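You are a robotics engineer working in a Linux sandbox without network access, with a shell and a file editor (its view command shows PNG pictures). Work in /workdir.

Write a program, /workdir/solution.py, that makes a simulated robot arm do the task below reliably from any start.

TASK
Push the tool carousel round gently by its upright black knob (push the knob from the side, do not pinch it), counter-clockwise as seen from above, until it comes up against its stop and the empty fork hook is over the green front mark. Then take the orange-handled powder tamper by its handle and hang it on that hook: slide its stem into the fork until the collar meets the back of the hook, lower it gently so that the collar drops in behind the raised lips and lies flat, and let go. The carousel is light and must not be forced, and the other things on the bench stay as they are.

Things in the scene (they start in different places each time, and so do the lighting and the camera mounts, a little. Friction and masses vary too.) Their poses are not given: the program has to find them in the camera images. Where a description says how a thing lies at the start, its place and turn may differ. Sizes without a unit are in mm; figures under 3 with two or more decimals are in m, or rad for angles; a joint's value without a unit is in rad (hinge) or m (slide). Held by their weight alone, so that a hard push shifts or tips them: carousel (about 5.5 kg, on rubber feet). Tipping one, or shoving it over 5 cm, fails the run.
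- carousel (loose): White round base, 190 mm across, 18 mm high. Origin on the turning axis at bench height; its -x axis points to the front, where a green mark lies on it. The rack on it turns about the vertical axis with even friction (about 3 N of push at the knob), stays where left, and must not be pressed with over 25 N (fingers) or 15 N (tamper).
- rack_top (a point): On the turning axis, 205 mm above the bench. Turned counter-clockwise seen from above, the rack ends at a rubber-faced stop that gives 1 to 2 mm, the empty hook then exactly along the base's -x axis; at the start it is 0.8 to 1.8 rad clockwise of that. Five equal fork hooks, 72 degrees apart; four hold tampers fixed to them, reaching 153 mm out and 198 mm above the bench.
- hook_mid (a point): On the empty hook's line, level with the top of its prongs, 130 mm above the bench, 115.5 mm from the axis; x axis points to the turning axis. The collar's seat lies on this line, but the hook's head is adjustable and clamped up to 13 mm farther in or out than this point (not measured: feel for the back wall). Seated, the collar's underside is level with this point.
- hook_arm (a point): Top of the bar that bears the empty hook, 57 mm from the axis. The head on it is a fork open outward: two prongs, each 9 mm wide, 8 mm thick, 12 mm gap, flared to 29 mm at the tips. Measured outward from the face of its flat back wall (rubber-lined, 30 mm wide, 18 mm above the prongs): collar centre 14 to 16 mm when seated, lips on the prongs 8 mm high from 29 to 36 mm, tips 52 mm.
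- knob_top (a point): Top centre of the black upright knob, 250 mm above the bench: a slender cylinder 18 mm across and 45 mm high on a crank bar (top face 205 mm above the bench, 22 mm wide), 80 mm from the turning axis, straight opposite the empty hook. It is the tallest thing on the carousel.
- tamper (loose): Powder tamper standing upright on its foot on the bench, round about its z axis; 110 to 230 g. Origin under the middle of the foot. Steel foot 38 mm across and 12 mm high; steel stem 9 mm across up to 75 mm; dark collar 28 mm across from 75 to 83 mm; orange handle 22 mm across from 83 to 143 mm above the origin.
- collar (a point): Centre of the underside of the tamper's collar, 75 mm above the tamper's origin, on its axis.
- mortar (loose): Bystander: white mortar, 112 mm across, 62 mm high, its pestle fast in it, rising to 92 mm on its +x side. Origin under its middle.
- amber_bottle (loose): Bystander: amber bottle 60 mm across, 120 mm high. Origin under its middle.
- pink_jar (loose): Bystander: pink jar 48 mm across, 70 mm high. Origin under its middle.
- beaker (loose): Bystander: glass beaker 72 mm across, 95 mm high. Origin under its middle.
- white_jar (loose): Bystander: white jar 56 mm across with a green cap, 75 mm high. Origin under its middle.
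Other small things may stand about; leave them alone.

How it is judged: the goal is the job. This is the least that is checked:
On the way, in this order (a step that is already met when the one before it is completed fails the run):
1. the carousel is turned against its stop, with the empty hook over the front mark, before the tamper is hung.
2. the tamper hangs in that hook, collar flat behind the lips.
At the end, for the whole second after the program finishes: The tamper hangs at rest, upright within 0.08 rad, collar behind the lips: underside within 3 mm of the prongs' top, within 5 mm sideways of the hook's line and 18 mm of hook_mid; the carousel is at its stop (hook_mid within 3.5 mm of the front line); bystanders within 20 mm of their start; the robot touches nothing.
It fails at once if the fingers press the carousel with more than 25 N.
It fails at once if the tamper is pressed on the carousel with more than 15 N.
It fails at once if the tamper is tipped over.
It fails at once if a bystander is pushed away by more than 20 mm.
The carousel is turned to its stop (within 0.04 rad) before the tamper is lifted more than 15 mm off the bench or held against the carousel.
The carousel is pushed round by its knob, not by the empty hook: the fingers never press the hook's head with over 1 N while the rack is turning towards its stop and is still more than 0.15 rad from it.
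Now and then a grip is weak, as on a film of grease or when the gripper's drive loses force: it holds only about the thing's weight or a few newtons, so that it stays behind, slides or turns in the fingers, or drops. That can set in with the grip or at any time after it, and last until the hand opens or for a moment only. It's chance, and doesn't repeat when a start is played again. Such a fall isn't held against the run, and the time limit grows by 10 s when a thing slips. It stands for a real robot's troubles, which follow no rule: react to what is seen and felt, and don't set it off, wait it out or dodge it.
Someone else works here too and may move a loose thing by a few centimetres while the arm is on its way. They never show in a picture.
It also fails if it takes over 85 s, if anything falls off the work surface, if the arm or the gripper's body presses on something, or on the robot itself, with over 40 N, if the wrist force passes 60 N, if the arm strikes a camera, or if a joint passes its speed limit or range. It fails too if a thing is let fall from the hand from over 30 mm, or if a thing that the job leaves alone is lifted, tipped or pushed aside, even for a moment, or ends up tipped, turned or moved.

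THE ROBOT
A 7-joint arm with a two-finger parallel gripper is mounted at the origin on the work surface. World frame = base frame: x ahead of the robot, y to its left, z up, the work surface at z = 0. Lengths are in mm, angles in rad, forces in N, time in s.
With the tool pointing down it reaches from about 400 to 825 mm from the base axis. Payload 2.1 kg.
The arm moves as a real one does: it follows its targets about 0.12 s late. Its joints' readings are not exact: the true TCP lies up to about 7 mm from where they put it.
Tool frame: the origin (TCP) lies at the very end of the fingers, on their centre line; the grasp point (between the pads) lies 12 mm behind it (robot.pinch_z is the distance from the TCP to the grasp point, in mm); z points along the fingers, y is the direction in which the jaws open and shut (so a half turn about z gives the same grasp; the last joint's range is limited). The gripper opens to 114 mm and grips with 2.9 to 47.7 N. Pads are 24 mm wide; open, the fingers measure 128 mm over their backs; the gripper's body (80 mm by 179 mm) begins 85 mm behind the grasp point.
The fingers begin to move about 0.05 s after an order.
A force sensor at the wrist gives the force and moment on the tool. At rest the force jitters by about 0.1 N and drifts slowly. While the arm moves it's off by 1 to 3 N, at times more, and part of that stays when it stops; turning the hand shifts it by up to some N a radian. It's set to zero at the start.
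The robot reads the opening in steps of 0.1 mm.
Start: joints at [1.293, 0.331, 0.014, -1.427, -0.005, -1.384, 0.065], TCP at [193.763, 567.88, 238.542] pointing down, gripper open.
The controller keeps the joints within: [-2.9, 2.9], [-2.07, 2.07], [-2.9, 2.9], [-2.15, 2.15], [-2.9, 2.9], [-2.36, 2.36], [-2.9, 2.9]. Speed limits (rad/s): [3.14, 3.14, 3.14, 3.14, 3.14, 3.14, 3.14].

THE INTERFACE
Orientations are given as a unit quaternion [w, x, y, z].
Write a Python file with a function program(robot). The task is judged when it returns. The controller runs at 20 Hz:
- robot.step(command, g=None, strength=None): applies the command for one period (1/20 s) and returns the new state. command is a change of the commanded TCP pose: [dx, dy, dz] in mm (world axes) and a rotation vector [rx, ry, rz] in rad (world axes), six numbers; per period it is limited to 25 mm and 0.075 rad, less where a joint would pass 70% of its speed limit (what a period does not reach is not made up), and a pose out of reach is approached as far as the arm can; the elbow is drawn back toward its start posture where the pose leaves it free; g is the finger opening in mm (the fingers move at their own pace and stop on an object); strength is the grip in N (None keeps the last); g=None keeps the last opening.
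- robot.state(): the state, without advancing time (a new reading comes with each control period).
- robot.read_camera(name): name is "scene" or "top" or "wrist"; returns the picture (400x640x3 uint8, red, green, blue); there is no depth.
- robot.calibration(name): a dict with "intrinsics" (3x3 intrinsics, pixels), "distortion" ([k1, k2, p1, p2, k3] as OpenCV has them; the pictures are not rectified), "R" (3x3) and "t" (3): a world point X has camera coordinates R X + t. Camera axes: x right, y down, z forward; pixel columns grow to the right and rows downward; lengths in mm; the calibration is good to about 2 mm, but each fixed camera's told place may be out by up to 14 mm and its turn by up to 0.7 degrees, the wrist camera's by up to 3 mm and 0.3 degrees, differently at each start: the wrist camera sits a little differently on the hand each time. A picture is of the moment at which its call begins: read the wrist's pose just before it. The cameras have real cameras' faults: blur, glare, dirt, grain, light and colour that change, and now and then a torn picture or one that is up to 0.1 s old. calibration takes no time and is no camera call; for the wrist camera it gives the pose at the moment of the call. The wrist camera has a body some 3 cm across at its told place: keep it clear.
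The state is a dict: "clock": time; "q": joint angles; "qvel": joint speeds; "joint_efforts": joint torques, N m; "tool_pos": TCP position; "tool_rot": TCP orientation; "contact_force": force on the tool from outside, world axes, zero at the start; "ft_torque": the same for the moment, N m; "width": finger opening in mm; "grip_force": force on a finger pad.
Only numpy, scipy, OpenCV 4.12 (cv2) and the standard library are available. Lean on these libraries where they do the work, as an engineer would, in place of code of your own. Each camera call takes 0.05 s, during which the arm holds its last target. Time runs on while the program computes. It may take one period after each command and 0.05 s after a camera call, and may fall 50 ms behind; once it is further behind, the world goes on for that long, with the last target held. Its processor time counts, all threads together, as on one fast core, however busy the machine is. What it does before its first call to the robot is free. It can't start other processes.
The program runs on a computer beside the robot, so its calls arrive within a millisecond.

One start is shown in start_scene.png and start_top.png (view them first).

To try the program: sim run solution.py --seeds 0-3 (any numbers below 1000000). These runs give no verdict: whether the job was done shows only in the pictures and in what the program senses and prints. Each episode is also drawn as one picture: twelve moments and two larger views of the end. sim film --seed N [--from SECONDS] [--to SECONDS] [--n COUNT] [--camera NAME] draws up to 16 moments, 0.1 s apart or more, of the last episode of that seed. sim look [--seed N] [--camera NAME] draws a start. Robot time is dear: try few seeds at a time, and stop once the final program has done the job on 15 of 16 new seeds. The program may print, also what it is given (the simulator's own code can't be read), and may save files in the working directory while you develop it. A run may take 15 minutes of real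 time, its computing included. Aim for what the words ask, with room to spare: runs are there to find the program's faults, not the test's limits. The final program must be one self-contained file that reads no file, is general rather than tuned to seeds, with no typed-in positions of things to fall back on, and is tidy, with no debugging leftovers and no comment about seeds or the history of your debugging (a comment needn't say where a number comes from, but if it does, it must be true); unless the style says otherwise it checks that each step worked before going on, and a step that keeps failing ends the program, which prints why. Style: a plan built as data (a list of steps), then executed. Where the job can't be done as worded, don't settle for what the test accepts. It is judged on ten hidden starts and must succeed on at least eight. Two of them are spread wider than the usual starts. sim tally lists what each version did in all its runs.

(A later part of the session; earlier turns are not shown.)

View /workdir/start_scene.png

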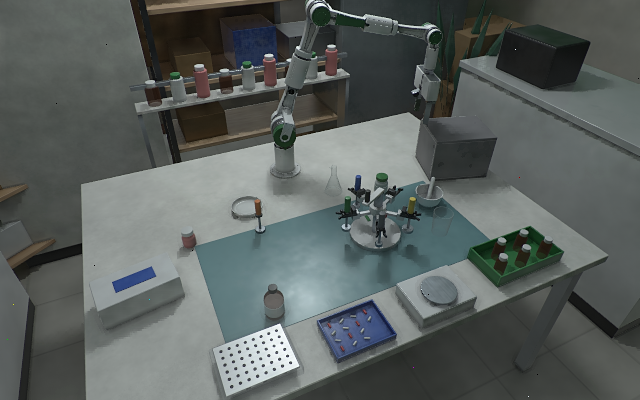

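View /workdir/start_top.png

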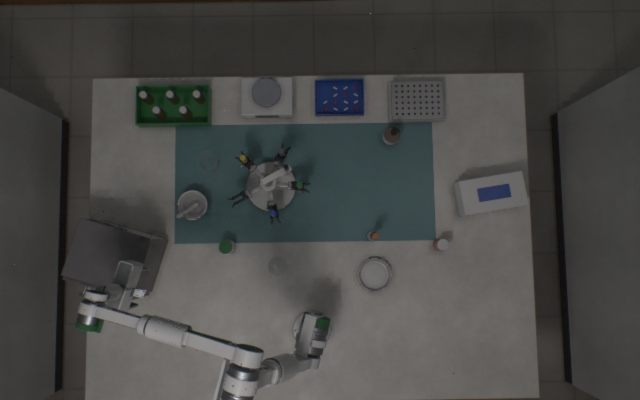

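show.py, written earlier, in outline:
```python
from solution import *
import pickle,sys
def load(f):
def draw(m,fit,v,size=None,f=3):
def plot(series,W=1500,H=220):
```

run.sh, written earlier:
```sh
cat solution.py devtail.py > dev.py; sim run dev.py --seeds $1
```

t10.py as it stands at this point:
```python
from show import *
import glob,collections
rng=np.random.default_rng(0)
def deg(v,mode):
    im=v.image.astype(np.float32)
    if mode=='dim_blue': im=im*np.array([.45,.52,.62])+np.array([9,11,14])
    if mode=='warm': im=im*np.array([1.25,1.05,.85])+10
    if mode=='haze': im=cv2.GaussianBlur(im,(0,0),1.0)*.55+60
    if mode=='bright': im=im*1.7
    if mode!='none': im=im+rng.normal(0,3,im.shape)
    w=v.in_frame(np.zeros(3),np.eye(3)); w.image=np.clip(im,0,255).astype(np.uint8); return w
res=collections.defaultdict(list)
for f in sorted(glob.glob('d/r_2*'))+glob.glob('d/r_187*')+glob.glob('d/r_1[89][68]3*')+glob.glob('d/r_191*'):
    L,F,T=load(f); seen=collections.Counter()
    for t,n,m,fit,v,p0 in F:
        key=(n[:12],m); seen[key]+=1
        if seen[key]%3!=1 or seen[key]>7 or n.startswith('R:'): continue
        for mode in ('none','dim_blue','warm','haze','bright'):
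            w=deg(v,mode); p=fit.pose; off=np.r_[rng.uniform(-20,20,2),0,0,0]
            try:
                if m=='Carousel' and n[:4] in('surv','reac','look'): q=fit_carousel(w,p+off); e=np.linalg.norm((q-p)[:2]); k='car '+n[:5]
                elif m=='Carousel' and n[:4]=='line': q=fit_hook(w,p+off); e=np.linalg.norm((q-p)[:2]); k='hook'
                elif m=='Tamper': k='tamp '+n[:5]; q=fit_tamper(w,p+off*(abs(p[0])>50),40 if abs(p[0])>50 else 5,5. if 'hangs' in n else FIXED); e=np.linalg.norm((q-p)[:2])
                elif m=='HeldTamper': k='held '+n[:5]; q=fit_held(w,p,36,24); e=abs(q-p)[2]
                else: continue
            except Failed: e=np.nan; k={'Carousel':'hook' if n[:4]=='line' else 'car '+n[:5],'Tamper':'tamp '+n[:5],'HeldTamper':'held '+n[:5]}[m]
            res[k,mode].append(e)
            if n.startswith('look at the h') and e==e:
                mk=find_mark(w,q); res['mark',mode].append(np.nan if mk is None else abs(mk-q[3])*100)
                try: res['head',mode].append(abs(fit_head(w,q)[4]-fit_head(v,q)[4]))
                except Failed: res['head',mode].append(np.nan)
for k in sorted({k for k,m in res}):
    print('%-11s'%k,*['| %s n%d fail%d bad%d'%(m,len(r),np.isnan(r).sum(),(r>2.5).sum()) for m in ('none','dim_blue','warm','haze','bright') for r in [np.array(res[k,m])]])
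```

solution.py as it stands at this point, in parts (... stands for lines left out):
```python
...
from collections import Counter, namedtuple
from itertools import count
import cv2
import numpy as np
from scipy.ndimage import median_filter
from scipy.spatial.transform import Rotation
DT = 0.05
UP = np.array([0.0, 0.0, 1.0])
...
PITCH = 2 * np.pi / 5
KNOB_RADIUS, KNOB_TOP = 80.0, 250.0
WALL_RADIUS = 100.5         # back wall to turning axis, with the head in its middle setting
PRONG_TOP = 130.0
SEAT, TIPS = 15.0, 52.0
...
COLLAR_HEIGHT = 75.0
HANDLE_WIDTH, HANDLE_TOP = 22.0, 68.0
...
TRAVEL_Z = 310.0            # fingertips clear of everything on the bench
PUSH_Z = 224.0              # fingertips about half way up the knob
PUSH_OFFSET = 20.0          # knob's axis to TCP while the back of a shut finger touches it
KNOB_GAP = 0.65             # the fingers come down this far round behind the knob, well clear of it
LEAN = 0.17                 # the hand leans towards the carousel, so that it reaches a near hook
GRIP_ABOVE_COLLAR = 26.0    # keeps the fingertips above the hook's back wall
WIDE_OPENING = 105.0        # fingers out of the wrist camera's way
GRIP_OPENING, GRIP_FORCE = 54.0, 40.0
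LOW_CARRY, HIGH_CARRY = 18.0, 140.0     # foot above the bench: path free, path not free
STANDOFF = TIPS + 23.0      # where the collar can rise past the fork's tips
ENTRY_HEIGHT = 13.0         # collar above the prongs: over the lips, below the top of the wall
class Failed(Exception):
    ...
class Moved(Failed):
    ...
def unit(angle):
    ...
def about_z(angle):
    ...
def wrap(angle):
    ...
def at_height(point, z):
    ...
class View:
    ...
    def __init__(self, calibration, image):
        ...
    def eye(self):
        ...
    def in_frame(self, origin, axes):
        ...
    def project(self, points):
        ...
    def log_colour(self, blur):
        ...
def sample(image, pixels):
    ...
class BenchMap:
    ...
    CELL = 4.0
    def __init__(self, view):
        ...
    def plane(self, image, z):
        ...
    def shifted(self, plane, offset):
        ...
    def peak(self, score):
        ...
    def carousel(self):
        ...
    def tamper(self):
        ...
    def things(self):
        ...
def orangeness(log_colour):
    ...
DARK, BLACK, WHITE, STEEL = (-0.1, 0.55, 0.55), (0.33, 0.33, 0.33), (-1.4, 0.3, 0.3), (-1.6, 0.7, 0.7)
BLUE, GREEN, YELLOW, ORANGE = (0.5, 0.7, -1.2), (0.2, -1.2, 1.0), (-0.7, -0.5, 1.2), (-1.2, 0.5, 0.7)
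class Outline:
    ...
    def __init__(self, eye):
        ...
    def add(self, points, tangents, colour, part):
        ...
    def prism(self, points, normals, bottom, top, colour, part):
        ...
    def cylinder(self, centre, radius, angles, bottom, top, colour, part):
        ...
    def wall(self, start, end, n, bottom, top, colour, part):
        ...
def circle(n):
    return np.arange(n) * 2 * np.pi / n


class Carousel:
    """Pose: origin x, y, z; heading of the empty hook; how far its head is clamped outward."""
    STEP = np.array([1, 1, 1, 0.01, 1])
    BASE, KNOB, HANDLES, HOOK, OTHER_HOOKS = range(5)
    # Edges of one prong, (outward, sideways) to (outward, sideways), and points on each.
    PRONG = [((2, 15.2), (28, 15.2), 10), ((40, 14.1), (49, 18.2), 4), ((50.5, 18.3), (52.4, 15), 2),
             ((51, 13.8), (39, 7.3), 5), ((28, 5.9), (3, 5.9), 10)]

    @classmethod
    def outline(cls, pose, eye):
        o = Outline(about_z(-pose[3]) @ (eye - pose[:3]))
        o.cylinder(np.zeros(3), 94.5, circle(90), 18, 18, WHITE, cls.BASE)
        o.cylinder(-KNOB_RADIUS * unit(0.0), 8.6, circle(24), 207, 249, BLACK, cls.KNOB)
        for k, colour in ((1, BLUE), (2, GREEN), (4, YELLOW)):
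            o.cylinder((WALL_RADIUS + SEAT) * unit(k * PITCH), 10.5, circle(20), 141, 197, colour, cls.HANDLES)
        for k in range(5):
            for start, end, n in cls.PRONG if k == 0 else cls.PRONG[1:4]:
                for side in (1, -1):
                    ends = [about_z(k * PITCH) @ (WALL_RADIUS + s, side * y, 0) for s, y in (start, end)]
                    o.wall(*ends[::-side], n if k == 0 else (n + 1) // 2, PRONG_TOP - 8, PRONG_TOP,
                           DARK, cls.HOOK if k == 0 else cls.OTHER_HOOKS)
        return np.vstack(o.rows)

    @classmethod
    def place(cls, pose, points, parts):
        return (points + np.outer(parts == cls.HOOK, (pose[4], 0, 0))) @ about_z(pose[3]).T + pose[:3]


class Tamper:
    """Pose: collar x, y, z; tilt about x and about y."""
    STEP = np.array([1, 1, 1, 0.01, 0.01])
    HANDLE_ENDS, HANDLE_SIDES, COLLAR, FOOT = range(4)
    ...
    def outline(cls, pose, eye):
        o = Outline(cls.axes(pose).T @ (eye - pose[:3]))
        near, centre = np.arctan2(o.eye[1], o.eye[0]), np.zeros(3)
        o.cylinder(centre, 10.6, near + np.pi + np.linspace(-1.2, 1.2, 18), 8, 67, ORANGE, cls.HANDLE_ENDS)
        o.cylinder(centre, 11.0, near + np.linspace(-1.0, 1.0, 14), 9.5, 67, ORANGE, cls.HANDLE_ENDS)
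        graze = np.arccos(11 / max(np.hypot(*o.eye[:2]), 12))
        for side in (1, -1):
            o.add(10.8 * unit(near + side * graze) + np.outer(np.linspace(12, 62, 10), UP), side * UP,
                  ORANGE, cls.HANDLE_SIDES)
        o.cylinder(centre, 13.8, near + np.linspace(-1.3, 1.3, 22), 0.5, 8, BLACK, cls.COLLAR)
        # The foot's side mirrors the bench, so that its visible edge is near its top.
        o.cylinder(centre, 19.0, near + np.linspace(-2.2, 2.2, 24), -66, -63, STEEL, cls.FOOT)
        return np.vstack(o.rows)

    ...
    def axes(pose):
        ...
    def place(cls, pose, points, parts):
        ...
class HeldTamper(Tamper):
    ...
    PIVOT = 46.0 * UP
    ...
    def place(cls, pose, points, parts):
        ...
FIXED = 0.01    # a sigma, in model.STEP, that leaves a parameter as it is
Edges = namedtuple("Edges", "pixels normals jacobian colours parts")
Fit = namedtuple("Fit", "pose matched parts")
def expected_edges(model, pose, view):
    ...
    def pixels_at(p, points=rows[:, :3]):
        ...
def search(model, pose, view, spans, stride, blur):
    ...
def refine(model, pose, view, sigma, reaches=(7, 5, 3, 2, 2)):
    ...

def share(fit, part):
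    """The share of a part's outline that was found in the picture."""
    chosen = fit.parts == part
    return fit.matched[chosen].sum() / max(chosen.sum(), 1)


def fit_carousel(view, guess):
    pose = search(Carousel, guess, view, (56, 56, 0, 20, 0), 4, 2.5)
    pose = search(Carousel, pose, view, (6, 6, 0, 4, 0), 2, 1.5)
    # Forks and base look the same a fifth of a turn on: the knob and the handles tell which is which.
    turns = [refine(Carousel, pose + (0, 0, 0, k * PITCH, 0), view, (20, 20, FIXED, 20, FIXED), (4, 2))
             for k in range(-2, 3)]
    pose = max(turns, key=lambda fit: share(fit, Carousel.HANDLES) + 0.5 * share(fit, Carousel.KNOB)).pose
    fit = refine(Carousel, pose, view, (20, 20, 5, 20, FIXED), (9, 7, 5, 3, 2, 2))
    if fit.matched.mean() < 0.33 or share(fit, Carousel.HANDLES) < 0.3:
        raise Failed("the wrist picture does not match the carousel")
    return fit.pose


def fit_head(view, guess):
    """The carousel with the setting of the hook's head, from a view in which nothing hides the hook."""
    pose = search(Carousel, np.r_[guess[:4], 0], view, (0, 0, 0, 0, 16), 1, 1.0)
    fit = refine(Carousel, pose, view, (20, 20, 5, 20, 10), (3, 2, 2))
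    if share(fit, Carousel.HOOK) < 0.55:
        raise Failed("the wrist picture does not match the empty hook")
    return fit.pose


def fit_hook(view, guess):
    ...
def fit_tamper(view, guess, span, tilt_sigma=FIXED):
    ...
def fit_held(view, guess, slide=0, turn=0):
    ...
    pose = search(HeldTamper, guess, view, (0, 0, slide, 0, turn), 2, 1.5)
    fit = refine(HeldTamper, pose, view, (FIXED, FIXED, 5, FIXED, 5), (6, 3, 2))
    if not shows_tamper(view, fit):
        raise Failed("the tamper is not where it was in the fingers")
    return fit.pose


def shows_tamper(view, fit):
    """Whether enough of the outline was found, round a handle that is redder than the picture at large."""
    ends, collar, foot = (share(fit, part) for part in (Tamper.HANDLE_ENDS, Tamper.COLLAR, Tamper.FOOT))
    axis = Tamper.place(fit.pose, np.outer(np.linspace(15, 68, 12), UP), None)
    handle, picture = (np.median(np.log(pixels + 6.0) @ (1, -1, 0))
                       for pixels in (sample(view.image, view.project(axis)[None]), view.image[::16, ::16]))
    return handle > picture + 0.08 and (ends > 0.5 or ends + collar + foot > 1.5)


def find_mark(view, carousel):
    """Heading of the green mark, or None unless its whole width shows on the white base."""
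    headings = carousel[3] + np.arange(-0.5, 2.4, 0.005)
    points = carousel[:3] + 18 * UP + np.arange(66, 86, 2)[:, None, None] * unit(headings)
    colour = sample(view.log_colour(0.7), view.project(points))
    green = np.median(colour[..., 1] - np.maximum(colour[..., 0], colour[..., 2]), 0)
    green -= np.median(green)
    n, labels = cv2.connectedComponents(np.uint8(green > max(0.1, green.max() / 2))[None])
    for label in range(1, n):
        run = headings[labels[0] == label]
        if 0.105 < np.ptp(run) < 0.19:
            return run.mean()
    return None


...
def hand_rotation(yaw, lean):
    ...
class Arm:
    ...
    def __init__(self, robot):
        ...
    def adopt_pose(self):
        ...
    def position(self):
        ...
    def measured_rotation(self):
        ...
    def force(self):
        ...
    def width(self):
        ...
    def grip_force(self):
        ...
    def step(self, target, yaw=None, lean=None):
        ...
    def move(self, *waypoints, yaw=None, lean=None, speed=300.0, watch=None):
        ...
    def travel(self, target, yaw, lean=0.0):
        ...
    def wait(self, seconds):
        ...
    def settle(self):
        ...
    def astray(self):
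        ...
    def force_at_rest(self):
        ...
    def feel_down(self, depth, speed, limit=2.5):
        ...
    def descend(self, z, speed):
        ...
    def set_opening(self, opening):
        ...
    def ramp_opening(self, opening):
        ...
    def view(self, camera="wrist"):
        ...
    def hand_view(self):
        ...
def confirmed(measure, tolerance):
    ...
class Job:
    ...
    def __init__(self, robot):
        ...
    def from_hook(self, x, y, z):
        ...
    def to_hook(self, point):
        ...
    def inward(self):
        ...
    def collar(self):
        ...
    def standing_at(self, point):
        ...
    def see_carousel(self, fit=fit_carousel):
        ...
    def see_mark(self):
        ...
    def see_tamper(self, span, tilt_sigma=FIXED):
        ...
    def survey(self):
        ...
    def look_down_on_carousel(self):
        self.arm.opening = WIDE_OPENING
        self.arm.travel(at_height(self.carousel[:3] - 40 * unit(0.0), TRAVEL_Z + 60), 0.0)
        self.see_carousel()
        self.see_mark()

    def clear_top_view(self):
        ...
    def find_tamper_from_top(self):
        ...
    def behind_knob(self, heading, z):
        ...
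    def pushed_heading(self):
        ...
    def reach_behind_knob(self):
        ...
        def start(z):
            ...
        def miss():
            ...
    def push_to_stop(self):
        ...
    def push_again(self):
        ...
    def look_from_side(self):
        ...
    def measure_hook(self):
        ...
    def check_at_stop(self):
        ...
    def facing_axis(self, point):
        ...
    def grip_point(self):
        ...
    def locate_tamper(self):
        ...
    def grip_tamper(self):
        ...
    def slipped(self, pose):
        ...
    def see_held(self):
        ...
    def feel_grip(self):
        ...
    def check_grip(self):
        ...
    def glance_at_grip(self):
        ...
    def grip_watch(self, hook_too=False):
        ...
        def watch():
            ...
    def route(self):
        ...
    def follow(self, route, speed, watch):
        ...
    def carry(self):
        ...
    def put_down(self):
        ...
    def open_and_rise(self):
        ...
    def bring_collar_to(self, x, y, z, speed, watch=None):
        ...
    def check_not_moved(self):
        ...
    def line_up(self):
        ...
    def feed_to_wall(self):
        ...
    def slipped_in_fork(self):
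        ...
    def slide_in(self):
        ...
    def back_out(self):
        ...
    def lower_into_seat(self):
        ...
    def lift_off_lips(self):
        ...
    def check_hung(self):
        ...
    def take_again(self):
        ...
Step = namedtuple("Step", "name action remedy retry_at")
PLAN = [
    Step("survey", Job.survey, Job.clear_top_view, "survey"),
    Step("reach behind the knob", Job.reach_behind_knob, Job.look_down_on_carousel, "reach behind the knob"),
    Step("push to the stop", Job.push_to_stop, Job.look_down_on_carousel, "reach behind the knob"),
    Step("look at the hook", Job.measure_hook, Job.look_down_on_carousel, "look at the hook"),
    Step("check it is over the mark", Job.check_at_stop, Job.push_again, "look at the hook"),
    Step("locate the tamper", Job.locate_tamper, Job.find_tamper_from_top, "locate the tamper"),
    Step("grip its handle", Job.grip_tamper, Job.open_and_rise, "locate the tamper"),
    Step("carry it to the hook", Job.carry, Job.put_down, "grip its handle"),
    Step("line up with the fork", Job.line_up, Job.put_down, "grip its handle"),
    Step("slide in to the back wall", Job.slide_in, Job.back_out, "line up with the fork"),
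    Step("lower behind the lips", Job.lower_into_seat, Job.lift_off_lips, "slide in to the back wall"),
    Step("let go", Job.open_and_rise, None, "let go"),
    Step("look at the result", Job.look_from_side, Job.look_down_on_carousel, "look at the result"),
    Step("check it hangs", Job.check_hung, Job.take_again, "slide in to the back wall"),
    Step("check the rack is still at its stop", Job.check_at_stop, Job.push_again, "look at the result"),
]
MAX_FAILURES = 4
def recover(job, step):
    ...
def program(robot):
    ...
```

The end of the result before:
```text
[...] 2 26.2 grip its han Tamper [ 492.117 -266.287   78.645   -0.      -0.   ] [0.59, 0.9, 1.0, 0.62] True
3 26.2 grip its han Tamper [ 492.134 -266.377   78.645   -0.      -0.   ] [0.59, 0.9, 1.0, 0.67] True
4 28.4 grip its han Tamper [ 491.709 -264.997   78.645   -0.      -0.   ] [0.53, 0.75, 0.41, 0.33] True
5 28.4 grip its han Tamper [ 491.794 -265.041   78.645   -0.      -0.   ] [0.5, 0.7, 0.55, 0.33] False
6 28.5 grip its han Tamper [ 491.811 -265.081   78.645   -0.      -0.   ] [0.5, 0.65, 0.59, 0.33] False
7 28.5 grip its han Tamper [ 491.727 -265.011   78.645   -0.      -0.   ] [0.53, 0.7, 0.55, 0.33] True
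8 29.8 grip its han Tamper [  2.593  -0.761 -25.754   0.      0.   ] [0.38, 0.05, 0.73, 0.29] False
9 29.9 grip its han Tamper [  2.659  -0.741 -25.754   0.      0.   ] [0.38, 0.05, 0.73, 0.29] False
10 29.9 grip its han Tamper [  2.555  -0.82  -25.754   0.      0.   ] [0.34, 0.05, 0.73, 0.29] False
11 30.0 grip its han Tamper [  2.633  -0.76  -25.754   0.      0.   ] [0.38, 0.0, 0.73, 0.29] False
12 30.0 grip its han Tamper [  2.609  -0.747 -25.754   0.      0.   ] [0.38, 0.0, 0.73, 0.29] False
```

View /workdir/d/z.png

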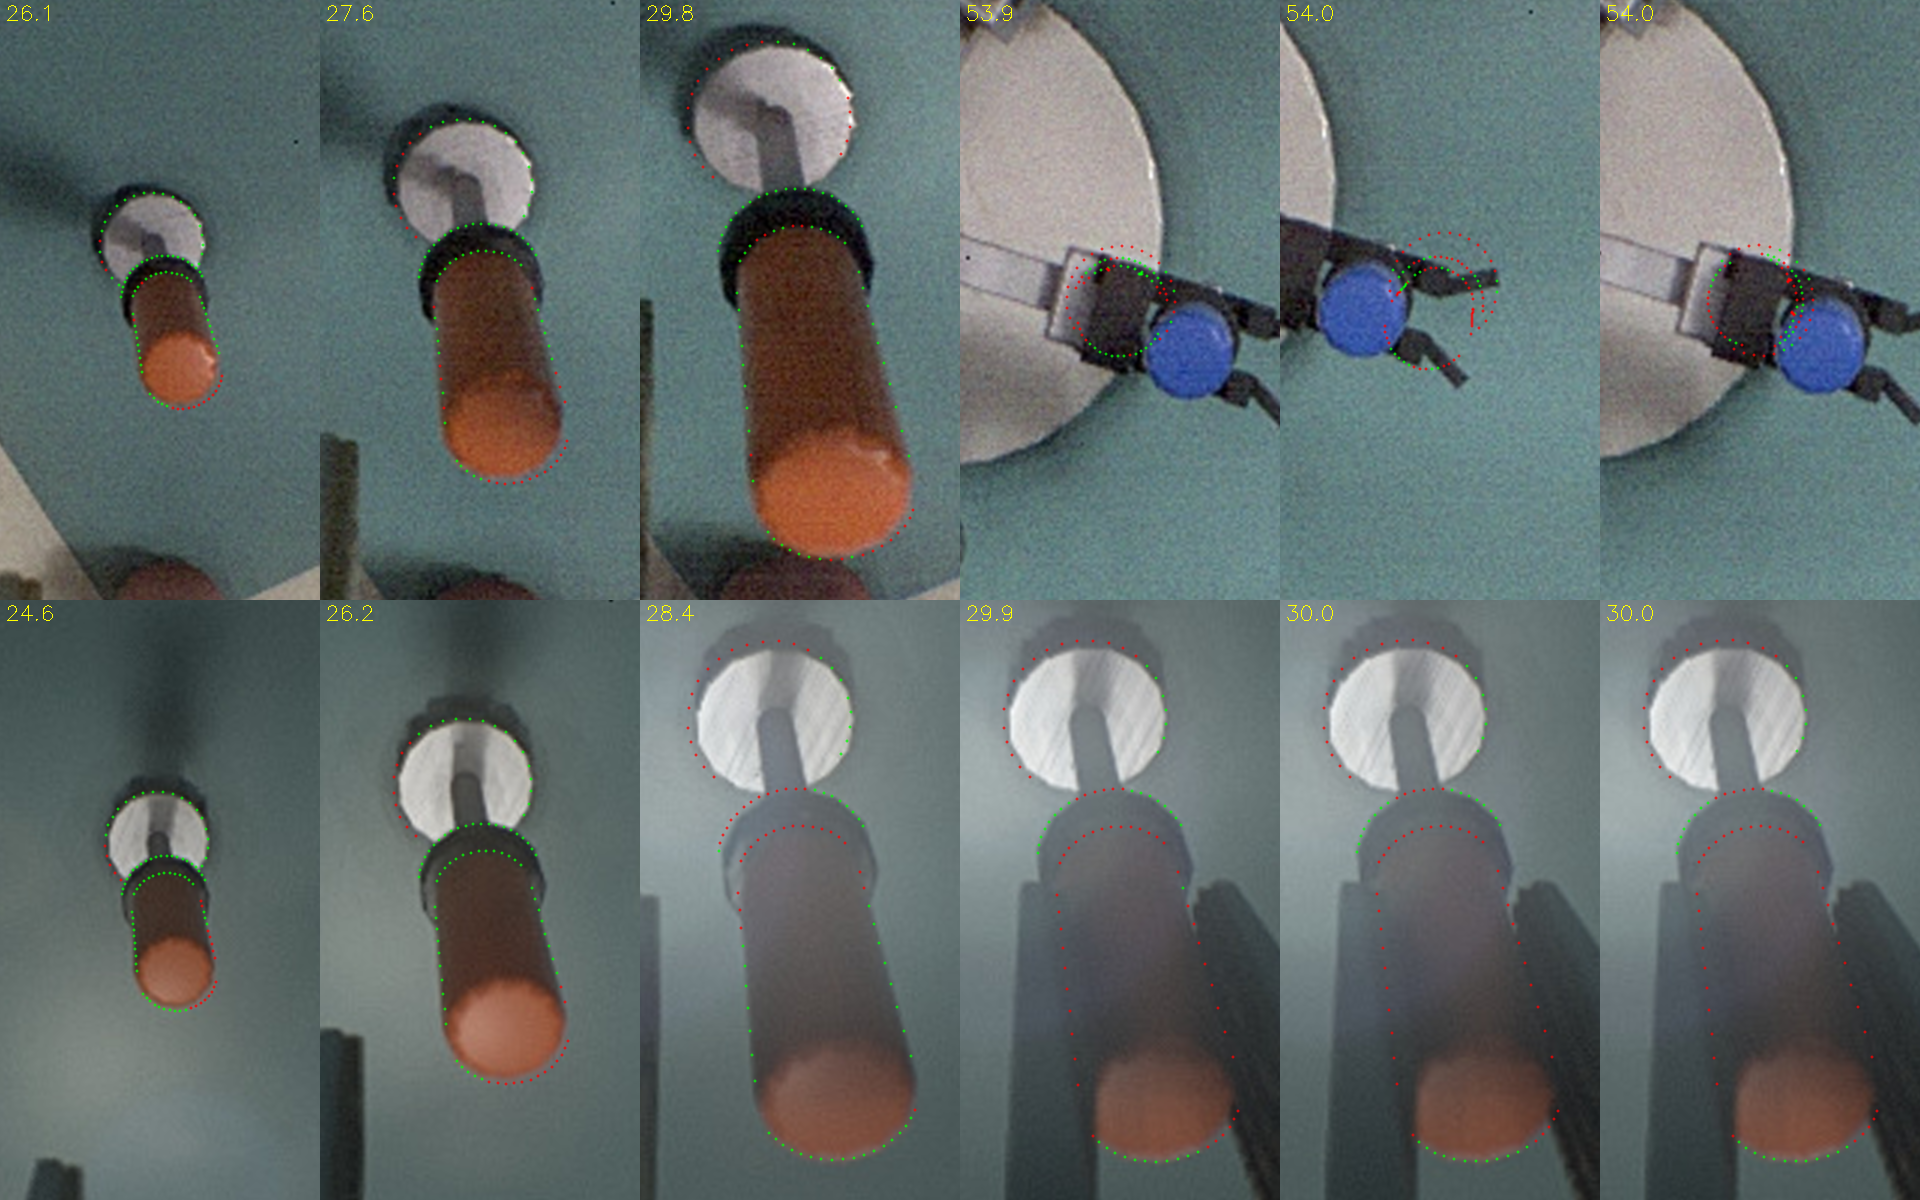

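```bash
cd /workdir; python3 - <<'E'
s=open('solution.py').read()
def rep(a,b):
    global s
    assert s.count(a)==1,a
    s=s.replace(a,b)
def between(a,b,new):
    global s
    i=s.index(a); j=s.index(b,i) if b else len(s); s=s[:i]+new+s[j:]
between("def fit_carousel","def fit_head",'''def fit_carousel(view, guess, fifths=(0,)):
    """Forks and base look the same a fifth of a turn on: the knob and the handles choose among fifths."""
    pose = search(Carousel, guess, view, (56, 56, 0, 20, 0), 4, 2.5)
    pose = search(Carousel, pose, view, (6, 6, 0, 4, 0), 2, 1.5)
    turns = [refine(Carousel, pose + (0, 0, 0, k * PITCH, 0), view, (20, 20, FIXED, 20, FIXED), (4, 2))
             for k in fifths]
    pose = max(turns, key=lambda fit: share(fit, Carousel.HANDLES) + 0.5 * share(fit, Carousel.KNOB)).pose
    fit = refine(Carousel, pose, view, (20, 20, 5, 20, FIXED), (9, 7, 5, 3, 2, 2))
    if fit.matched.mean() < 0.3 or share(fit, Carousel.HANDLES) < 0.25:
        raise Failed("the wrist picture does not match the carousel")
    return fit.pose


def fit_carousel_any_turn(view, guess):
    return fit_carousel(view, guess, range(-2, 3))


''')
rep('''TRAVEL_Z + 60), 0.0)
        self.see_carousel()''','''TRAVEL_Z + 60), 0.0)
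        self.see_carousel(fit_carousel_any_turn)''')
rep("HANDLE_ENDS, HANDLE_SIDES, COLLAR, FOOT = range(4)","TOP, HANDLE, COLLAR, FOOT = range(4)")
rep("18), 8, 67, ORANGE, cls.HANDLE_ENDS)","18), 8, 67, ORANGE, cls.TOP)")
rep("cls.HANDLE_ENDS","cls.HANDLE"); rep("cls.HANDLE_SIDES","cls.HANDLE")
between("def shows_tamper","def find_mark",'''def shows_tamper(view, fit):
    """Whether enough of the outline was found, and the handle's top is reddish where it is lit."""
    top = Tamper.place(fit.pose, 7 * unit(circle(12)) + HANDLE_TOP * UP, None)
    redness = np.log(sample(cv2.blur(view.image, (3, 3)), view.project(top)[None]) + 6.0) @ (1, -1, 0)
    return np.percentile(redness, 70) > 0.2 and (share(fit, Tamper.TOP) > 0.4 or fit.matched.mean() > 0.35)


''')
open('solution.py','w').write(s)
E
cat > t11.py <<'E'
from show import *
import glob
rng=np.random.default_rng(0)
def st(view,fit):
    top = Tamper.place(fit.pose, 7 * unit(circle(12)) + HANDLE_TOP * UP, None)
    r = np.log(sample(cv2.blur(view.image, (3, 3)), view.project(top)[None]) + 6.0) @ (1, -1, 0)
    return np.percentile(r,70),share(fit,0),fit.matched.mean(),shows_tamper(view,fit)
for f in sorted(glob.glob('d/r_2*'))+glob.glob('d/r_187*')+glob.glob('d/r_19*'):
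    L,F,T=load(f); P=[];N=[]
    for t,n,m,fit,v,p0 in F:
        if m=='Carousel': continue
        M=dict(Tamper=Tamper,HeldTamper=HeldTamper)[m]; sg=(FIXED,FIXED,5,FIXED,5) if m!='Tamper' else (20,20,FIXED,FIXED,FIXED)
        P.append(st(v,refine(M,fit.pose,v,sg,(3,2))))
        try: N.append(st(v,refine(M,fit.pose+np.r_[rng.uniform(35,70)*unit(rng.uniform(0,6.3)),0,0],v,(20,20,FIXED,FIXED,FIXED)))[3])
        except Failed: pass
    if P: P=np.array(P,float); print(f,len(P),'min',P[:,:3].min(0),'rejected',int((P[:,3]==0).sum()),'false accepts',int(sum(N)),'/',len(N))
E
OMP_NUM_THREADS=1 python3 t11.py; OMP_NUM_THREADS=1 python3 t10.py
```

```text
d/r_20032771232.pkl 57 min [0.588 0.    0.459] rejected 0 false accepts 0 / 57
d/r_20173863011.pkl 59 min [0.457 0.333 0.541] rejected 0 false accepts 0 / 59
d/r_20363522797.pkl 50 min [0.367 0.444 0.48 ] rejected 0 false accepts 0 / 50
d/r_20455458668.pkl 52 min [0.503 0.    0.429] rejected 0 false accepts 0 / 52
d/r_20835925015.pkl 58 min [0.356 0.5   0.643] rejected 0 false accepts 0 / 58
d/r_21389557458.pkl 13 min [0.403 0.278 0.367] rejected 0 false accepts 0 / 13
d/r_21389608999.pkl 61 min [-0.203  0.222  0.265] rejected 5 false accepts 0 / 61
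d/r_18713560939.pkl 54 min [0.335 0.667 0.418] rejected 0 false accepts 0 / 54
d/r_18798085877.pkl 50 min [0.411 0.444 0.551] rejected 0 false accepts 0 / 50
d/r_19818606842.pkl 10 min [0.526 0.444 0.776] rejected 0 false accepts 0 / 10
d/r_19113224824.pkl 77 min [0.6   0.167 0.388] rejected 0 false accepts 0 / 77
d/r_19506541258.pkl 35 min [0.563 0.    0.541] rejected 0 false accepts 0 / 35
d/r_19369701879.pkl 78 min [0.528 0.    0.214] rejected 10 false accepts 0 / 78
d/r_19869213624.pkl 41 min [0.62  0.111 0.51 ] rejected 0 false accepts 0 / 41
d/r_19286735700.pkl 50 min [0.371 0.278 0.337] rejected 0 false accepts 0 / 50
car look    | none n23 fail0 bad0 | dim_blue n23 fail0 bad0 | warm n23 fail0 bad0 | haze n23 fail0 bad0 | bright n23 fail0 bad0
car reach   | none n24 fail0 bad0 | dim_blue n24 fail0 bad0 | warm n24 fail0 bad0 | haze n24 fail1 bad0 | bright n24 fail0 bad0
car surve   | none n12 fail0 bad0 | dim_blue n12 fail0 bad0 | warm n12 fail0 bad0 | haze n12 fail0 bad0 | bright n12 fail0 bad0
head        | none n18 fail0 bad0 | dim_blue n18 fail0 bad0 | warm n18 fail0 bad0 | haze n18 fail0 bad0 | bright n18 fail0 bad0
held carry  | none n30 fail0 bad0 | dim_blue n30 fail6 bad0 | warm n30 fail0 bad0 | haze n30 fail9 bad0 | bright n30 fail0 bad0
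held grip   | none n12 fail0 bad0 | dim_blue n12 fail2 bad0 | warm n12 fail0 bad0 | haze n12 fail5 bad0 | bright n12 fail0 bad0
held line   | none n23 fail0 bad0 | dim_blue n23 fail2 bad0 | warm n23 fail0 bad0 | haze n23 fail4 bad0 | bright n23 fail0 bad0
held lower  | none n10 fail0 bad0 | dim_blue n10 fail1 bad0 | warm n10 fail0 bad0 | haze n10 fail1 bad0 | bright n10 fail0 bad0
held slide  | none n10 fail0 bad0 | dim_blue n10 fail1 bad0 | warm n10 fail0 bad0 | haze n10 fail1 bad0 | bright n10 fail0 bad0
hook        | none n23 fail0 bad1 | dim_blue n23 fail0 bad1 | warm n23 fail0 bad1 | haze n23 fail0 bad1 | bright n23 fail0 bad1
mark        | none n18 fail0 bad0 | dim_blue n18 fail0 bad0 | warm n18 fail0 bad0 | haze n18 fail1 bad0 | bright n18 fail0 bad0
tamp check  | none n11 fail2 bad0 | dim_blue n11 fail3 bad1 | warm n11 fail2 bad0 | haze n11 fail3 bad0 | bright n11 fail3 bad0
tamp grip   | none n25 fail0 bad0 | dim_blue n25 fail5 bad0 | warm n25 fail0 bad0 | haze n25 fail8 bad0 | bright n25 fail2 bad0
tamp locat  | none n11 fail0 bad0 | dim_blue n11 fail0 bad0 | warm n11 fail0 bad0 | haze n11 fail2 bad0 | bright n11 fail1 bad0
```

```bash
cd /workdir; python3 - <<'E'
s=open('solution.py').read()
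i=s.index("def shows_tamper"); j=s.index("def find_mark")
s=s[:i]+'''def shows_tamper(view, fit):
    """Whether enough of the outline was found, and the handle's top is clearly redder than the mat."""
    def redness(pixels, percentile):
        return np.percentile(np.log(pixels + 6.0) @ (1, -1, 0), percentile)

    image = cv2.blur(view.image, (3, 3))
    top = Tamper.place(fit.pose, 7 * unit(circle(12)) + HANDLE_TOP * UP, None)
    return (redness(sample(image, view.project(top)[None]), 70) > redness(image[::16, ::16], 25) + 0.22
            and (share(fit, Tamper.TOP) > 0.4 or fit.matched.mean() > 0.35))


'''+s[j:]
open('solution.py','w').write(s)
E
sed -i "s/            res\[k,mode\].append(e)/            res[k,mode].append(e)\n            if mode=='none' and e>2.5: print(f,t,n,p,q)/" t10.py
OMP_NUM_THREADS=1 python3 t11.py & OMP_NUM_THREADS=1 python3 t10.py > d/o10; wait; cat d/o10
```

```text
d/r_20032771232.pkl 57 min [0.588 0.    0.459] rejected 0 false accepts 1 / 57
d/r_20173863011.pkl 59 min [0.457 0.333 0.541] rejected 0 false accepts 4 / 59
d/r_20363522797.pkl 50 min [0.367 0.444 0.48 ] rejected 0 false accepts 1 / 50
d/r_20455458668.pkl 52 min [0.503 0.    0.429] rejected 0 false accepts 2 / 52
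d/r_20835925015.pkl 58 min [0.356 0.5   0.643] rejected 0 false accepts 0 / 58
d/r_21389557458.pkl 13 min [0.403 0.278 0.367] rejected 0 false accepts 0 / 13
d/r_21389608999.pkl 61 min [-0.203  0.222  0.265] rejected 2 false accepts 3 / 61
d/r_18713560939.pkl 54 min [0.335 0.667 0.418] rejected 0 false accepts 0 / 54
d/r_18798085877.pkl 50 min [0.411 0.444 0.551] rejected 0 false accepts 2 / 50
d/r_19818606842.pkl 10 min [0.526 0.444 0.776] rejected 0 false accepts 0 / 10
d/r_19113224824.pkl 77 min [0.6   0.167 0.388] rejected 0 false accepts 4 / 77
d/r_19506541258.pkl 35 min [0.563 0.    0.541] rejected 0 false accepts 1 / 35
d/r_19369701879.pkl 78 min [0.528 0.    0.214] rejected 10 false accepts 2 / 78
d/r_19869213624.pkl 41 min [0.62  0.111 0.51 ] rejected 0 false accepts 3 / 41
d/r_19286735700.pkl 50 min [0.371 0.278 0.337] rejected 0 false accepts 3 / 50
d/r_21389608999.pkl 38.4917 line up with the fork [647.51   54.903   2.368   3.045   1.767] [665.1    73.475   2.368   3.039   1.767]
car look    | none n23 fail0 bad0 | dim_blue n23 fail0 bad0 | warm n23 fail0 bad0 | haze n23 fail0 bad0 | bright n23 fail0 bad0
car reach   | none n24 fail0 bad0 | dim_blue n24 fail0 bad0 | warm n24 fail0 bad0 | haze n24 fail1 bad0 | bright n24 fail0 bad0
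car surve   | none n12 fail0 bad0 | dim_blue n12 fail0 bad0 | warm n12 fail0 bad0 | haze n12 fail0 bad0 | bright n12 fail0 bad0
head        | none n18 fail0 bad0 | dim_blue n18 fail0 bad0 | warm n18 fail0 bad0 | haze n18 fail0 bad0 | bright n18 fail0 bad0
held carry  | none n30 fail0 bad0 | dim_blue n30 fail0 bad0 | warm n30 fail0 bad0 | haze n30 fail2 bad0 | bright n30 fail0 bad0
held grip   | none n12 fail0 bad0 | dim_blue n12 fail0 bad0 | warm n12 fail0 bad0 | haze n12 fail0 bad0 | bright n12 fail0 bad0
held line   | none n23 fail0 bad0 | dim_blue n23 fail0 bad0 | warm n23 fail0 bad0 | haze n23 fail2 bad0 | bright n23 fail0 bad0
held lower  | none n10 fail0 bad0 | dim_blue n10 fail0 bad0 | warm n10 fail0 bad0 | haze n10 fail1 bad0 | bright n10 fail0 bad0
held slide  | none n10 fail0 bad0 | dim_blue n10 fail0 bad0 | warm n10 fail0 bad0 | haze n10 fail1 bad0 | bright n10 fail0 bad0
hook        | none n23 fail0 bad1 | dim_blue n23 fail0 bad1 | warm n23 fail0 bad1 | haze n23 fail0 bad1 | bright n23 fail0 bad1
mark        | none n18 fail0 bad0 | dim_blue n18 fail0 bad0 | warm n18 fail0 bad0 | haze n18 fail1 bad0 | bright n18 fail0 bad0
tamp check  | none n11 fail2 bad0 | dim_blue n11 fail1 bad2 | warm n11 fail2 bad0 | haze n11 fail2 bad1 | bright n11 fail1 bad1
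tamp grip   | none n25 fail0 bad0 | dim_blue n25 fail0 bad0 | warm n25 fail0 bad0 | haze n25 fail0 bad0 | bright n25 fail0 bad0
tamp locat  | none n11 fail0 bad0 | dim_blue n11 fail0 bad0 | warm n11 fail0 bad0 | haze n11 fail0 bad0 | bright n11 fail0 bad0
```

```bash
cd /workdir; md5sum solution.py; awk 'length>120' solution.py; sim run solution.py --seeds 3006-3007; sim run solution.py --seeds 4000-4003; sim run solution.py --seeds 4004-4007
```

```text
7884e4ad747b44bd2f5cec9a46fdeeaf  solution.py
seed 3006: ran (54.85 s, 1.6 s of it while the program computed)
  peaks (forces smoothed over 0.04 s; joint_speed as a share of its limit): {'wrist_N': 8.18, 'joint_speed': 0.48}; upsets: ['carousel was moved 27 mm at 38.3 s']
  printed:
    Done after 53.5 s: the tamper hangs on the hook.
seed 3007: ran (54.79 s, 1.89 s of it while the program computed)
  peaks (forces smoothed over 0.04 s; joint_speed as a share of its limit): {'wrist_N': 7.92, 'joint_speed': 0.47}; upsets: ['carousel was moved 22 mm at 36.9 s']
  printed:
    Done after 53.5 s: the tamper hangs on the hook.
seed 3006 drawn, picture: /workdir/pics/film_58_3006.png
seed 3007 drawn, picture: /workdir/pics/film_58_3007.png
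2 run
seed 4000: ran (54.51 s, 1.06 s of it while the program computed)
  peaks (forces smoothed over 0.04 s; joint_speed as a share of its limit): {'wrist_N': 8.39, 'joint_speed': 0.49}
  printed:
    Done after 53.2 s: the tamper hangs on the hook.
seed 4001: ran (53.58 s, 1.63 s of it while the program computed)
  peaks (forces smoothed over 0.04 s; joint_speed as a share of its limit): {'wrist_N': 7.81, 'joint_speed': 0.43}
  printed:
    Done after 52.3 s: the tamper hangs on the hook.
seed 4002: ran (55.22 s, 1.62 s of it while the program computed)
  peaks (forces smoothed over 0.04 s; joint_speed as a share of its limit): {'wrist_N': 7.37, 'joint_speed': 0.38}; upsets: ['carousel was moved 17 mm at 7.8 s']
  printed:
    Done after 53.9 s: the tamper hangs on the hook.
seed 4003: ran (53.53 s, 1.38 s of it while the program computed)
  peaks (forces smoothed over 0.04 s; joint_speed as a share of its limit): {'wrist_N': 7.42, 'joint_speed': 0.49}
  printed:
    Done after 52.2 s: the tamper hangs on the hook.
seed 4000 drawn, picture: /workdir/pics/film_62_4000.png
seed 4001 drawn, picture: /workdir/pics/film_62_4001.png
seed 4002 drawn, picture: /workdir/pics/film_62_4002.png
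seed 4003 drawn, picture: /workdir/pics/film_62_4003.png
4 run
seed 4004: ran (53.11 s, 1.66 s of it while the program computed)
  peaks (forces smoothed over 0.04 s; joint_speed as a share of its limit): {'wrist_N': 7.72, 'joint_speed': 0.37}; upsets: ['carousel was moved 32 mm at 9.4 s']
  printed:
    Done after 51.8 s: the tamper hangs on the hook.
seed 4005: ran (57.0 s, 1.55 s of it while the program computed)
  peaks (forces smoothed over 0.04 s; joint_speed as a share of its limit): {'wrist_N': 7.74, 'joint_speed': 0.39}
  printed:
    41.0 s, slide in to the back wall: the carousel has been moved
    Done after 55.7 s: the tamper hangs on the hook.
seed 4006: ran (50.39 s, 1.59 s of it while the program computed)
  peaks (forces smoothed over 0.04 s; joint_speed as a share of its limit): {'wrist_N': 8.0, 'joint_speed': 0.47}
  printed:
    Done after 49.1 s: the tamper hangs on the hook.
seed 4007: ran (54.87 s, 1.37 s of it while the program computed)
  peaks (forces smoothed over 0.04 s; joint_speed as a share of its limit): {'wrist_N': 8.43, 'joint_speed': 0.41}; upsets: ['carousel was moved 26 mm at 9.6 s']
  printed:
    Done after 53.6 s: the tamper hangs on the hook.
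seed 4004 drawn, picture: /workdir/pics/film_66_4004.png
seed 4005 drawn, picture: /workdir/pics/film_66_4005.png
seed 4006 drawn, picture: /workdir/pics/film_66_4006.png
seed 4007 drawn, picture: /workdir/pics/film_66_4007.png
4 run
```

```bash
cd /workdir; sim run solution.py --seeds 4008-4011; sim run solution.py --seeds 4012-4015; python3 -c "
import cv2,glob,numpy as np
ims=[]
for s in range(4000,4016):
    im=cv2.imread(sorted(glob.glob('pics/film_*_%d.png'%s))[-1])[675:1000,0:400]; im=cv2.resize(im,None,fx=1.2,fy=1.2); cv2.putText(im,str(s),(400,380),0,.7,(0,255,255),2); ims.append(im)
cv2.imwrite('d/m.png',np.vstack([np.hstack(ims[i:i+4]) for i in range(0,16,4)]))"; sim tally
```

View /workdir/d/m.png

```text
seed 4008: ran (50.97 s, 1.17 s of it while the program computed)
  peaks (forces smoothed over 0.04 s; joint_speed as a share of its limit): {'wrist_N': 7.71, 'joint_speed': 0.39}
  printed:
    Done after 49.7 s: the tamper hangs on the hook.
seed 4009: ran (51.5 s, 1.75 s of it while the program computed)
  peaks (forces smoothed over 0.04 s; joint_speed as a share of its limit): {'wrist_N': 7.86, 'joint_speed': 0.45}
  printed:
    Done after 50.2 s: the tamper hangs on the hook.
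seed 4010: ran (60.28 s, 1.48 s of it while the program computed)
  peaks (forces smoothed over 0.04 s; joint_speed as a share of its limit): {'wrist_N': 8.39, 'joint_speed': 0.42}; upsets: ['carousel was moved 19 mm at 9.2 s']
  printed:
    32.4 s, carry it to the hook: the grip has weakened to 13 N
    Done after 59.0 s: the tamper hangs on the hook.
seed 4011: ran (62.71 s, 2.11 s of it while the program computed)
  peaks (forces smoothed over 0.04 s; joint_speed as a share of its limit): {'wrist_N': 8.1, 'joint_speed': 0.49}; upsets: ['carousel was moved 21 mm at 42.9 s']
  printed:
    45.3 s, slide in to the back wall: the carousel has been moved
    Done after 61.4 s: the tamper hangs on the hook.
seed 4008 drawn, picture: /workdir/pics/film_70_4008.png
seed 4009 drawn, picture: /workdir/pics/film_70_4009.png
seed 4010 drawn, picture: /workdir/pics/film_70_4010.png
seed 4011 drawn, picture: /workdir/pics/film_70_4011.png
4 run
seed 4012: ran (51.44 s, 1.54 s of it while the program computed)
  peaks (forces smoothed over 0.04 s; joint_speed as a share of its limit): {'wrist_N': 7.7, 'joint_speed': 0.46}
  printed:
    Done after 50.1 s: the tamper hangs on the hook.
seed 4013: ran (67.96 s, 1.76 s of it while the program computed)
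  peaks (forces smoothed over 0.04 s; joint_speed as a share of its limit): {'wrist_N': 9.29, 'joint_speed': 0.5}
  printed:
    42.6 s, slide in to the back wall: the carousel has been moved
    50.6 s, slide in to the back wall: the carousel has been moved
    58.6 s, slide in to the back wall: the carousel has been moved
    66.7 s, slide in to the back wall: the carousel has been moved
    Giving up: 'slide in to the back wall' keeps failing.
seed 4014: ran (54.77 s, 1.72 s of it while the program computed)
  peaks (forces smoothed over 0.04 s; joint_speed as a share of its limit): {'wrist_N': 7.84, 'joint_speed': 0.5}; upsets: ['carousel was moved 34 mm at 37.6 s']
  printed:
    Done after 53.5 s: the tamper hangs on the hook.
seed 4015: ran (49.4 s, 1.35 s of it while the program computed)
  peaks (forces smoothed over 0.04 s; joint_speed as a share of its limit): {'wrist_N': 9.6, 'joint_speed': 0.35}
  printed:
    Done after 48.1 s: the tamper hangs on the hook.
seed 4012 drawn, picture: /workdir/pics/film_74_4012.png
seed 4013 drawn, picture: /workdir/pics/film_74_4013.png
seed 4014 drawn, picture: /workdir/pics/film_74_4014.png
seed 4015 drawn, picture: /workdir/pics/film_74_4015.png
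4 run
versions 1-8: 18 runs
version 9, dev.py: 1 runs, on seeds 20; peak wrist force 10 N, highest fall 1 mm, largest shift of a thing to be left alone 0 mm
version 10, dev.py: 1 runs, on seeds 22; peak wrist force 8 N, highest fall 0 mm, largest shift of a thing to be left alone 0 mm
version 11, dev.py: 1 runs, on seeds 23; peak wrist force 8 N, highest fall 0 mm, largest shift of a thing to be left alone 0 mm
version 12, solution.py: 8 runs, on seeds 1000-1007; peak wrist force 27 N, highest fall 8 mm, largest shift of a thing to be left alone 0 mm
version 13, dev.py: 2 runs, on seeds 1003,1007; peak wrist force 8 N, highest fall 0 mm, largest shift of a thing to be left alone 0 mm
version 14, dev.py: 3 runs, on seeds 1001,1004,1007; peak wrist force 59 N, highest fall 0 mm, largest shift of a thing to be left alone 0 mm
version 15, dev.py: 2 runs, on seeds 1003-1004; peak wrist force 8 N, highest fall 0 mm, largest shift of a thing to be left alone 0 mm
version 16, solution.py: 8 runs, on seeds 2000-2007; peak wrist force 9 N, highest fall 0 mm, largest shift of a thing to be left alone 0 mm
version 17, dev.py: 1 runs, on seeds 2004; peak wrist force 8 N, highest fall 0 mm, largest shift of a thing to be left alone 0 mm
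version 18, solution.py: 9 runs, on seeds 2004,3000-3007; peak wrist force 9 N, highest fall 0 mm, largest shift of a thing to be left alone 0 mm
version 19, dev.py: 2 runs, on seeds 3006-3007; peak wrist force 8 N, highest fall 0 mm, largest shift of a thing to be left alone 0 mm
version 20, solution.py as it stands: 18 runs, on seeds 3006-3007,4000-4015; peak wrist force 10 N, highest fall 0 mm, largest shift of a thing to be left alone 0 mm
```

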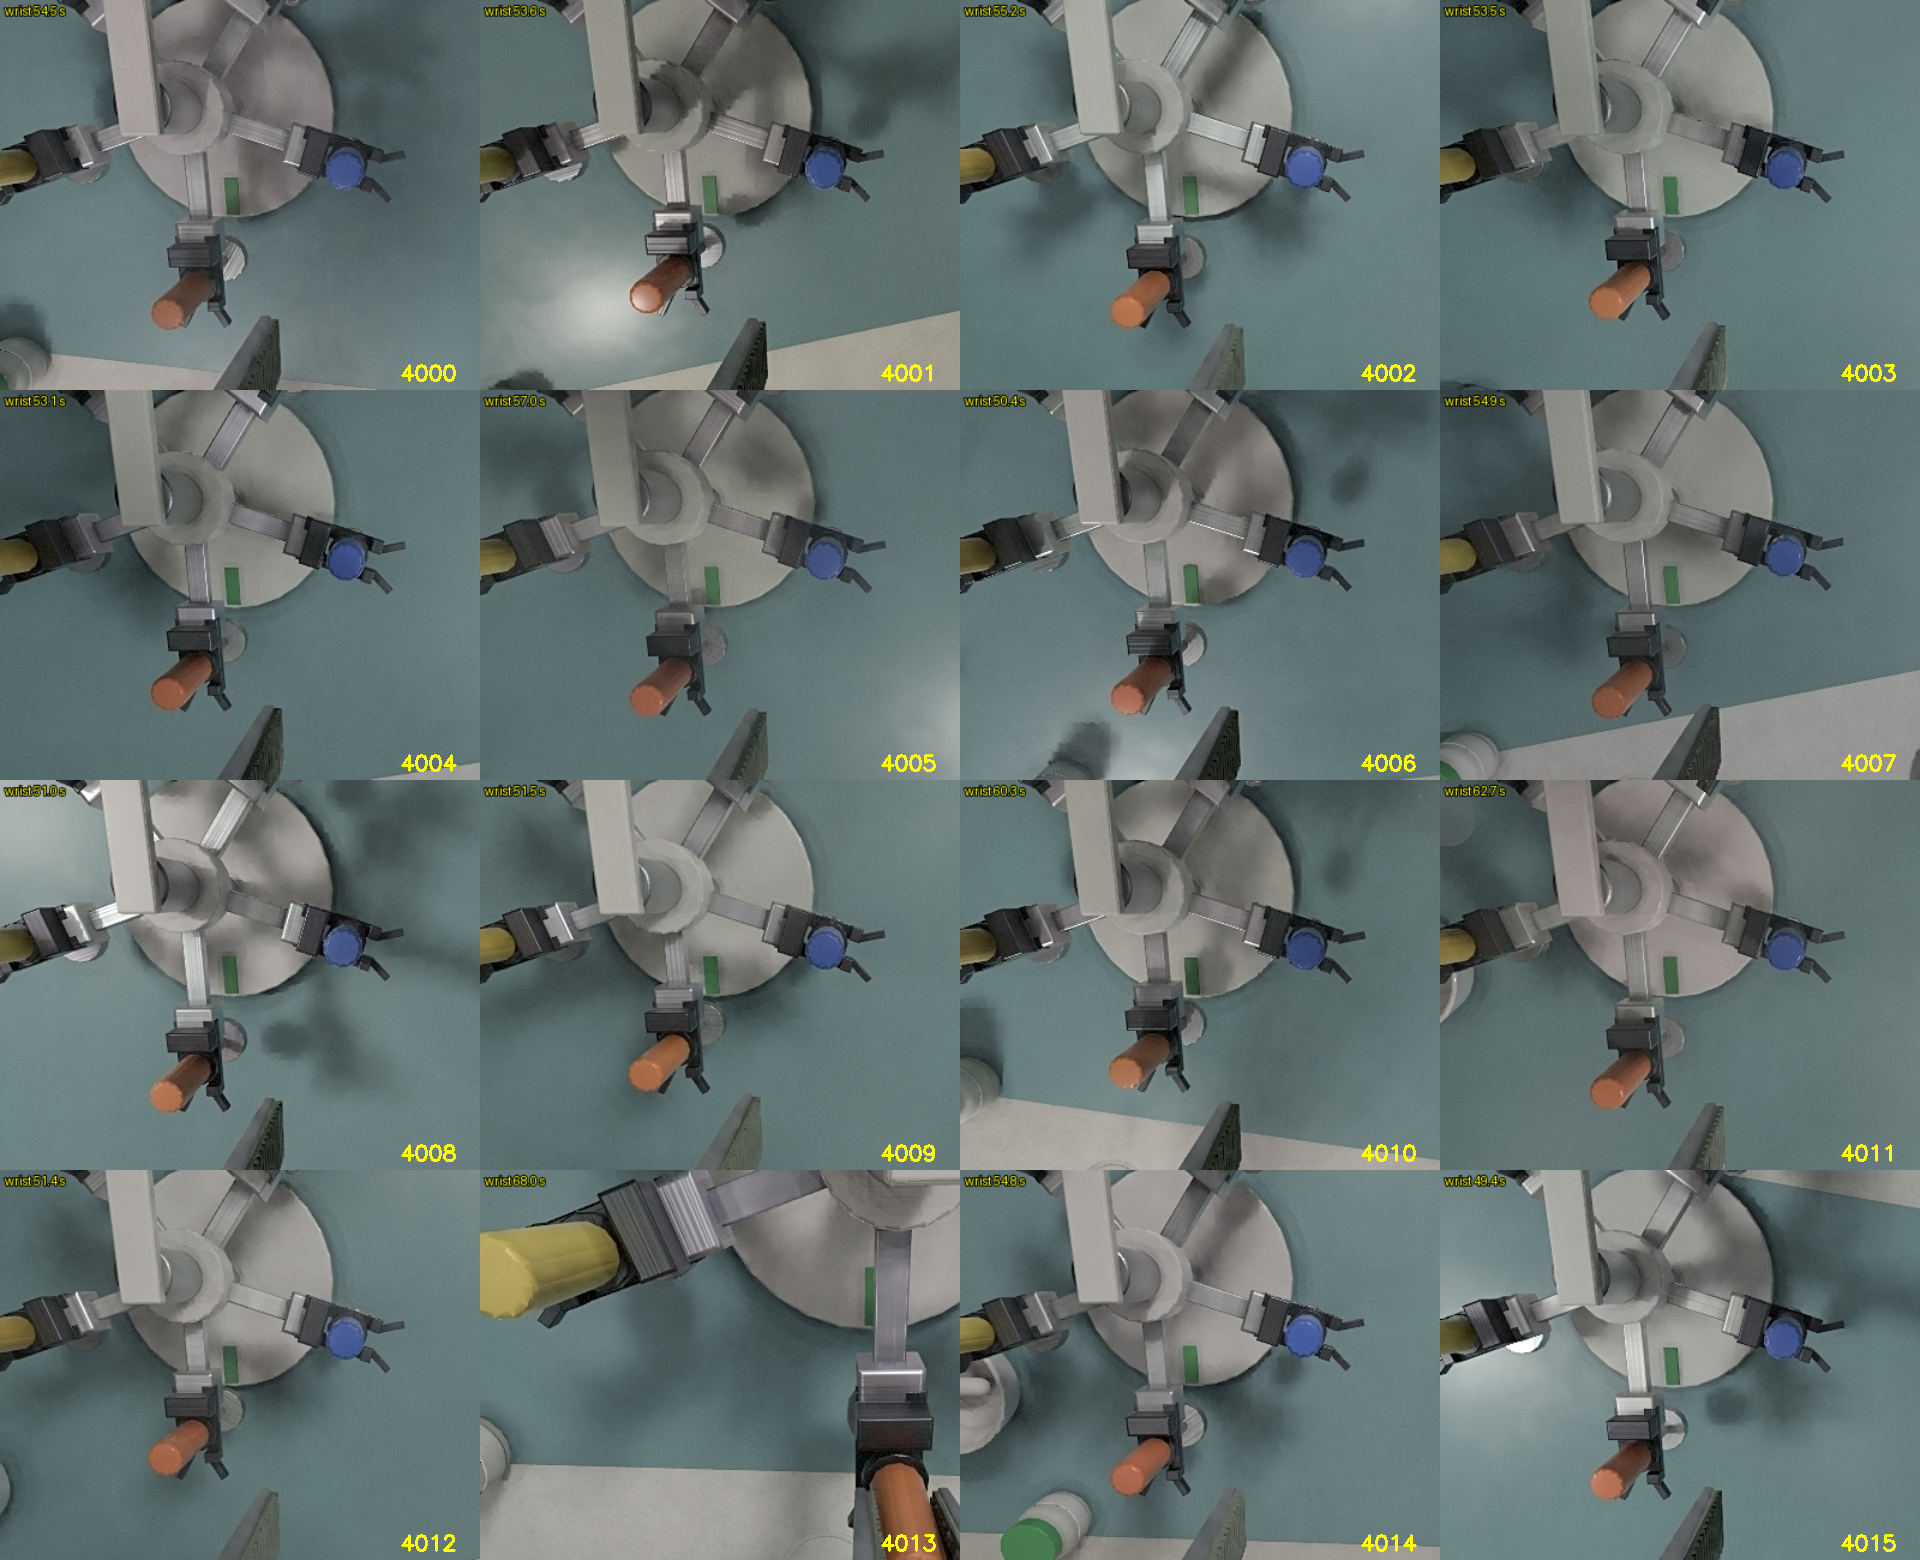

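```bash
cd /workdir; md5sum solution.py; grep -nEi "seed|debug|open\(|pickle|imwrite" solution.py; rm -rf d looks __pycache__ t[0-9]*.py base.py vis.py kin.py probe.py dev.py devtail.py inj.py show.py run.sh; ls; tail -52 solution.py
```

```text
7884e4ad747b44bd2f5cec9a46fdeeaf  solution.py
pics
solution.py
start_scene.png
start_top.png
        self.lift_off_lips()
        return None


# A step raises Failed if its check fails. Then its remedy is run and the plan resumes at retry_at,
# unless the remedy returns the name of another step.
Step = namedtuple("Step", "name action remedy retry_at")

PLAN = [
    Step("survey", Job.survey, Job.clear_top_view, "survey"),
    Step("reach behind the knob", Job.reach_behind_knob, Job.look_down_on_carousel, "reach behind the knob"),
    Step("push to the stop", Job.push_to_stop, Job.look_down_on_carousel, "reach behind the knob"),
    Step("look at the hook", Job.measure_hook, Job.look_down_on_carousel, "look at the hook"),
    Step("check it is over the mark", Job.check_at_stop, Job.push_again, "look at the hook"),
    Step("locate the tamper", Job.locate_tamper, Job.find_tamper_from_top, "locate the tamper"),
    Step("grip its handle", Job.grip_tamper, Job.open_and_rise, "locate the tamper"),
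    Step("carry it to the hook", Job.carry, Job.put_down, "grip its handle"),
    Step("line up with the fork", Job.line_up, Job.put_down, "grip its handle"),
    Step("slide in to the back wall", Job.slide_in, Job.back_out, "line up with the fork"),
    Step("lower behind the lips", Job.lower_into_seat, Job.lift_off_lips, "slide in to the back wall"),
    Step("let go", Job.open_and_rise, None, "let go"),
    Step("look at the result", Job.look_from_side, Job.look_down_on_carousel, "look at the result"),
    Step("check it hangs", Job.check_hung, Job.take_again, "slide in to the back wall"),
    Step("check the rack is still at its stop", Job.check_at_stop, Job.push_again, "look at the result"),
]
MAX_FAILURES = 4


def recover(job, step):
    try:
        return step.remedy(job) if step.remedy else None
    except Failed as error:
        print(f"  and while recovering: {error}")
        return None


def program(robot):
    cv2.setNumThreads(1)
    job, names, failures, index = Job(robot), [step.name for step in PLAN], Counter(), 0
    while index < len(PLAN):
        step = PLAN[index]
        try:
            step.action(job)
            index += 1
        except Failed as error:
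            failures[step.name] += 1
            print(f"{robot.state()['clock']:.1f} s, {step.name}: {error}")
            if failures[step.name] >= MAX_FAILURES:
                print(f"Giving up: '{step.name}' keeps failing.")
                return
            index = names.index(recover(job, step) or step.retry_at)
    print(f"Done after {robot.state()['clock']:.1f} s: the tamper hangs on the hook.")
```

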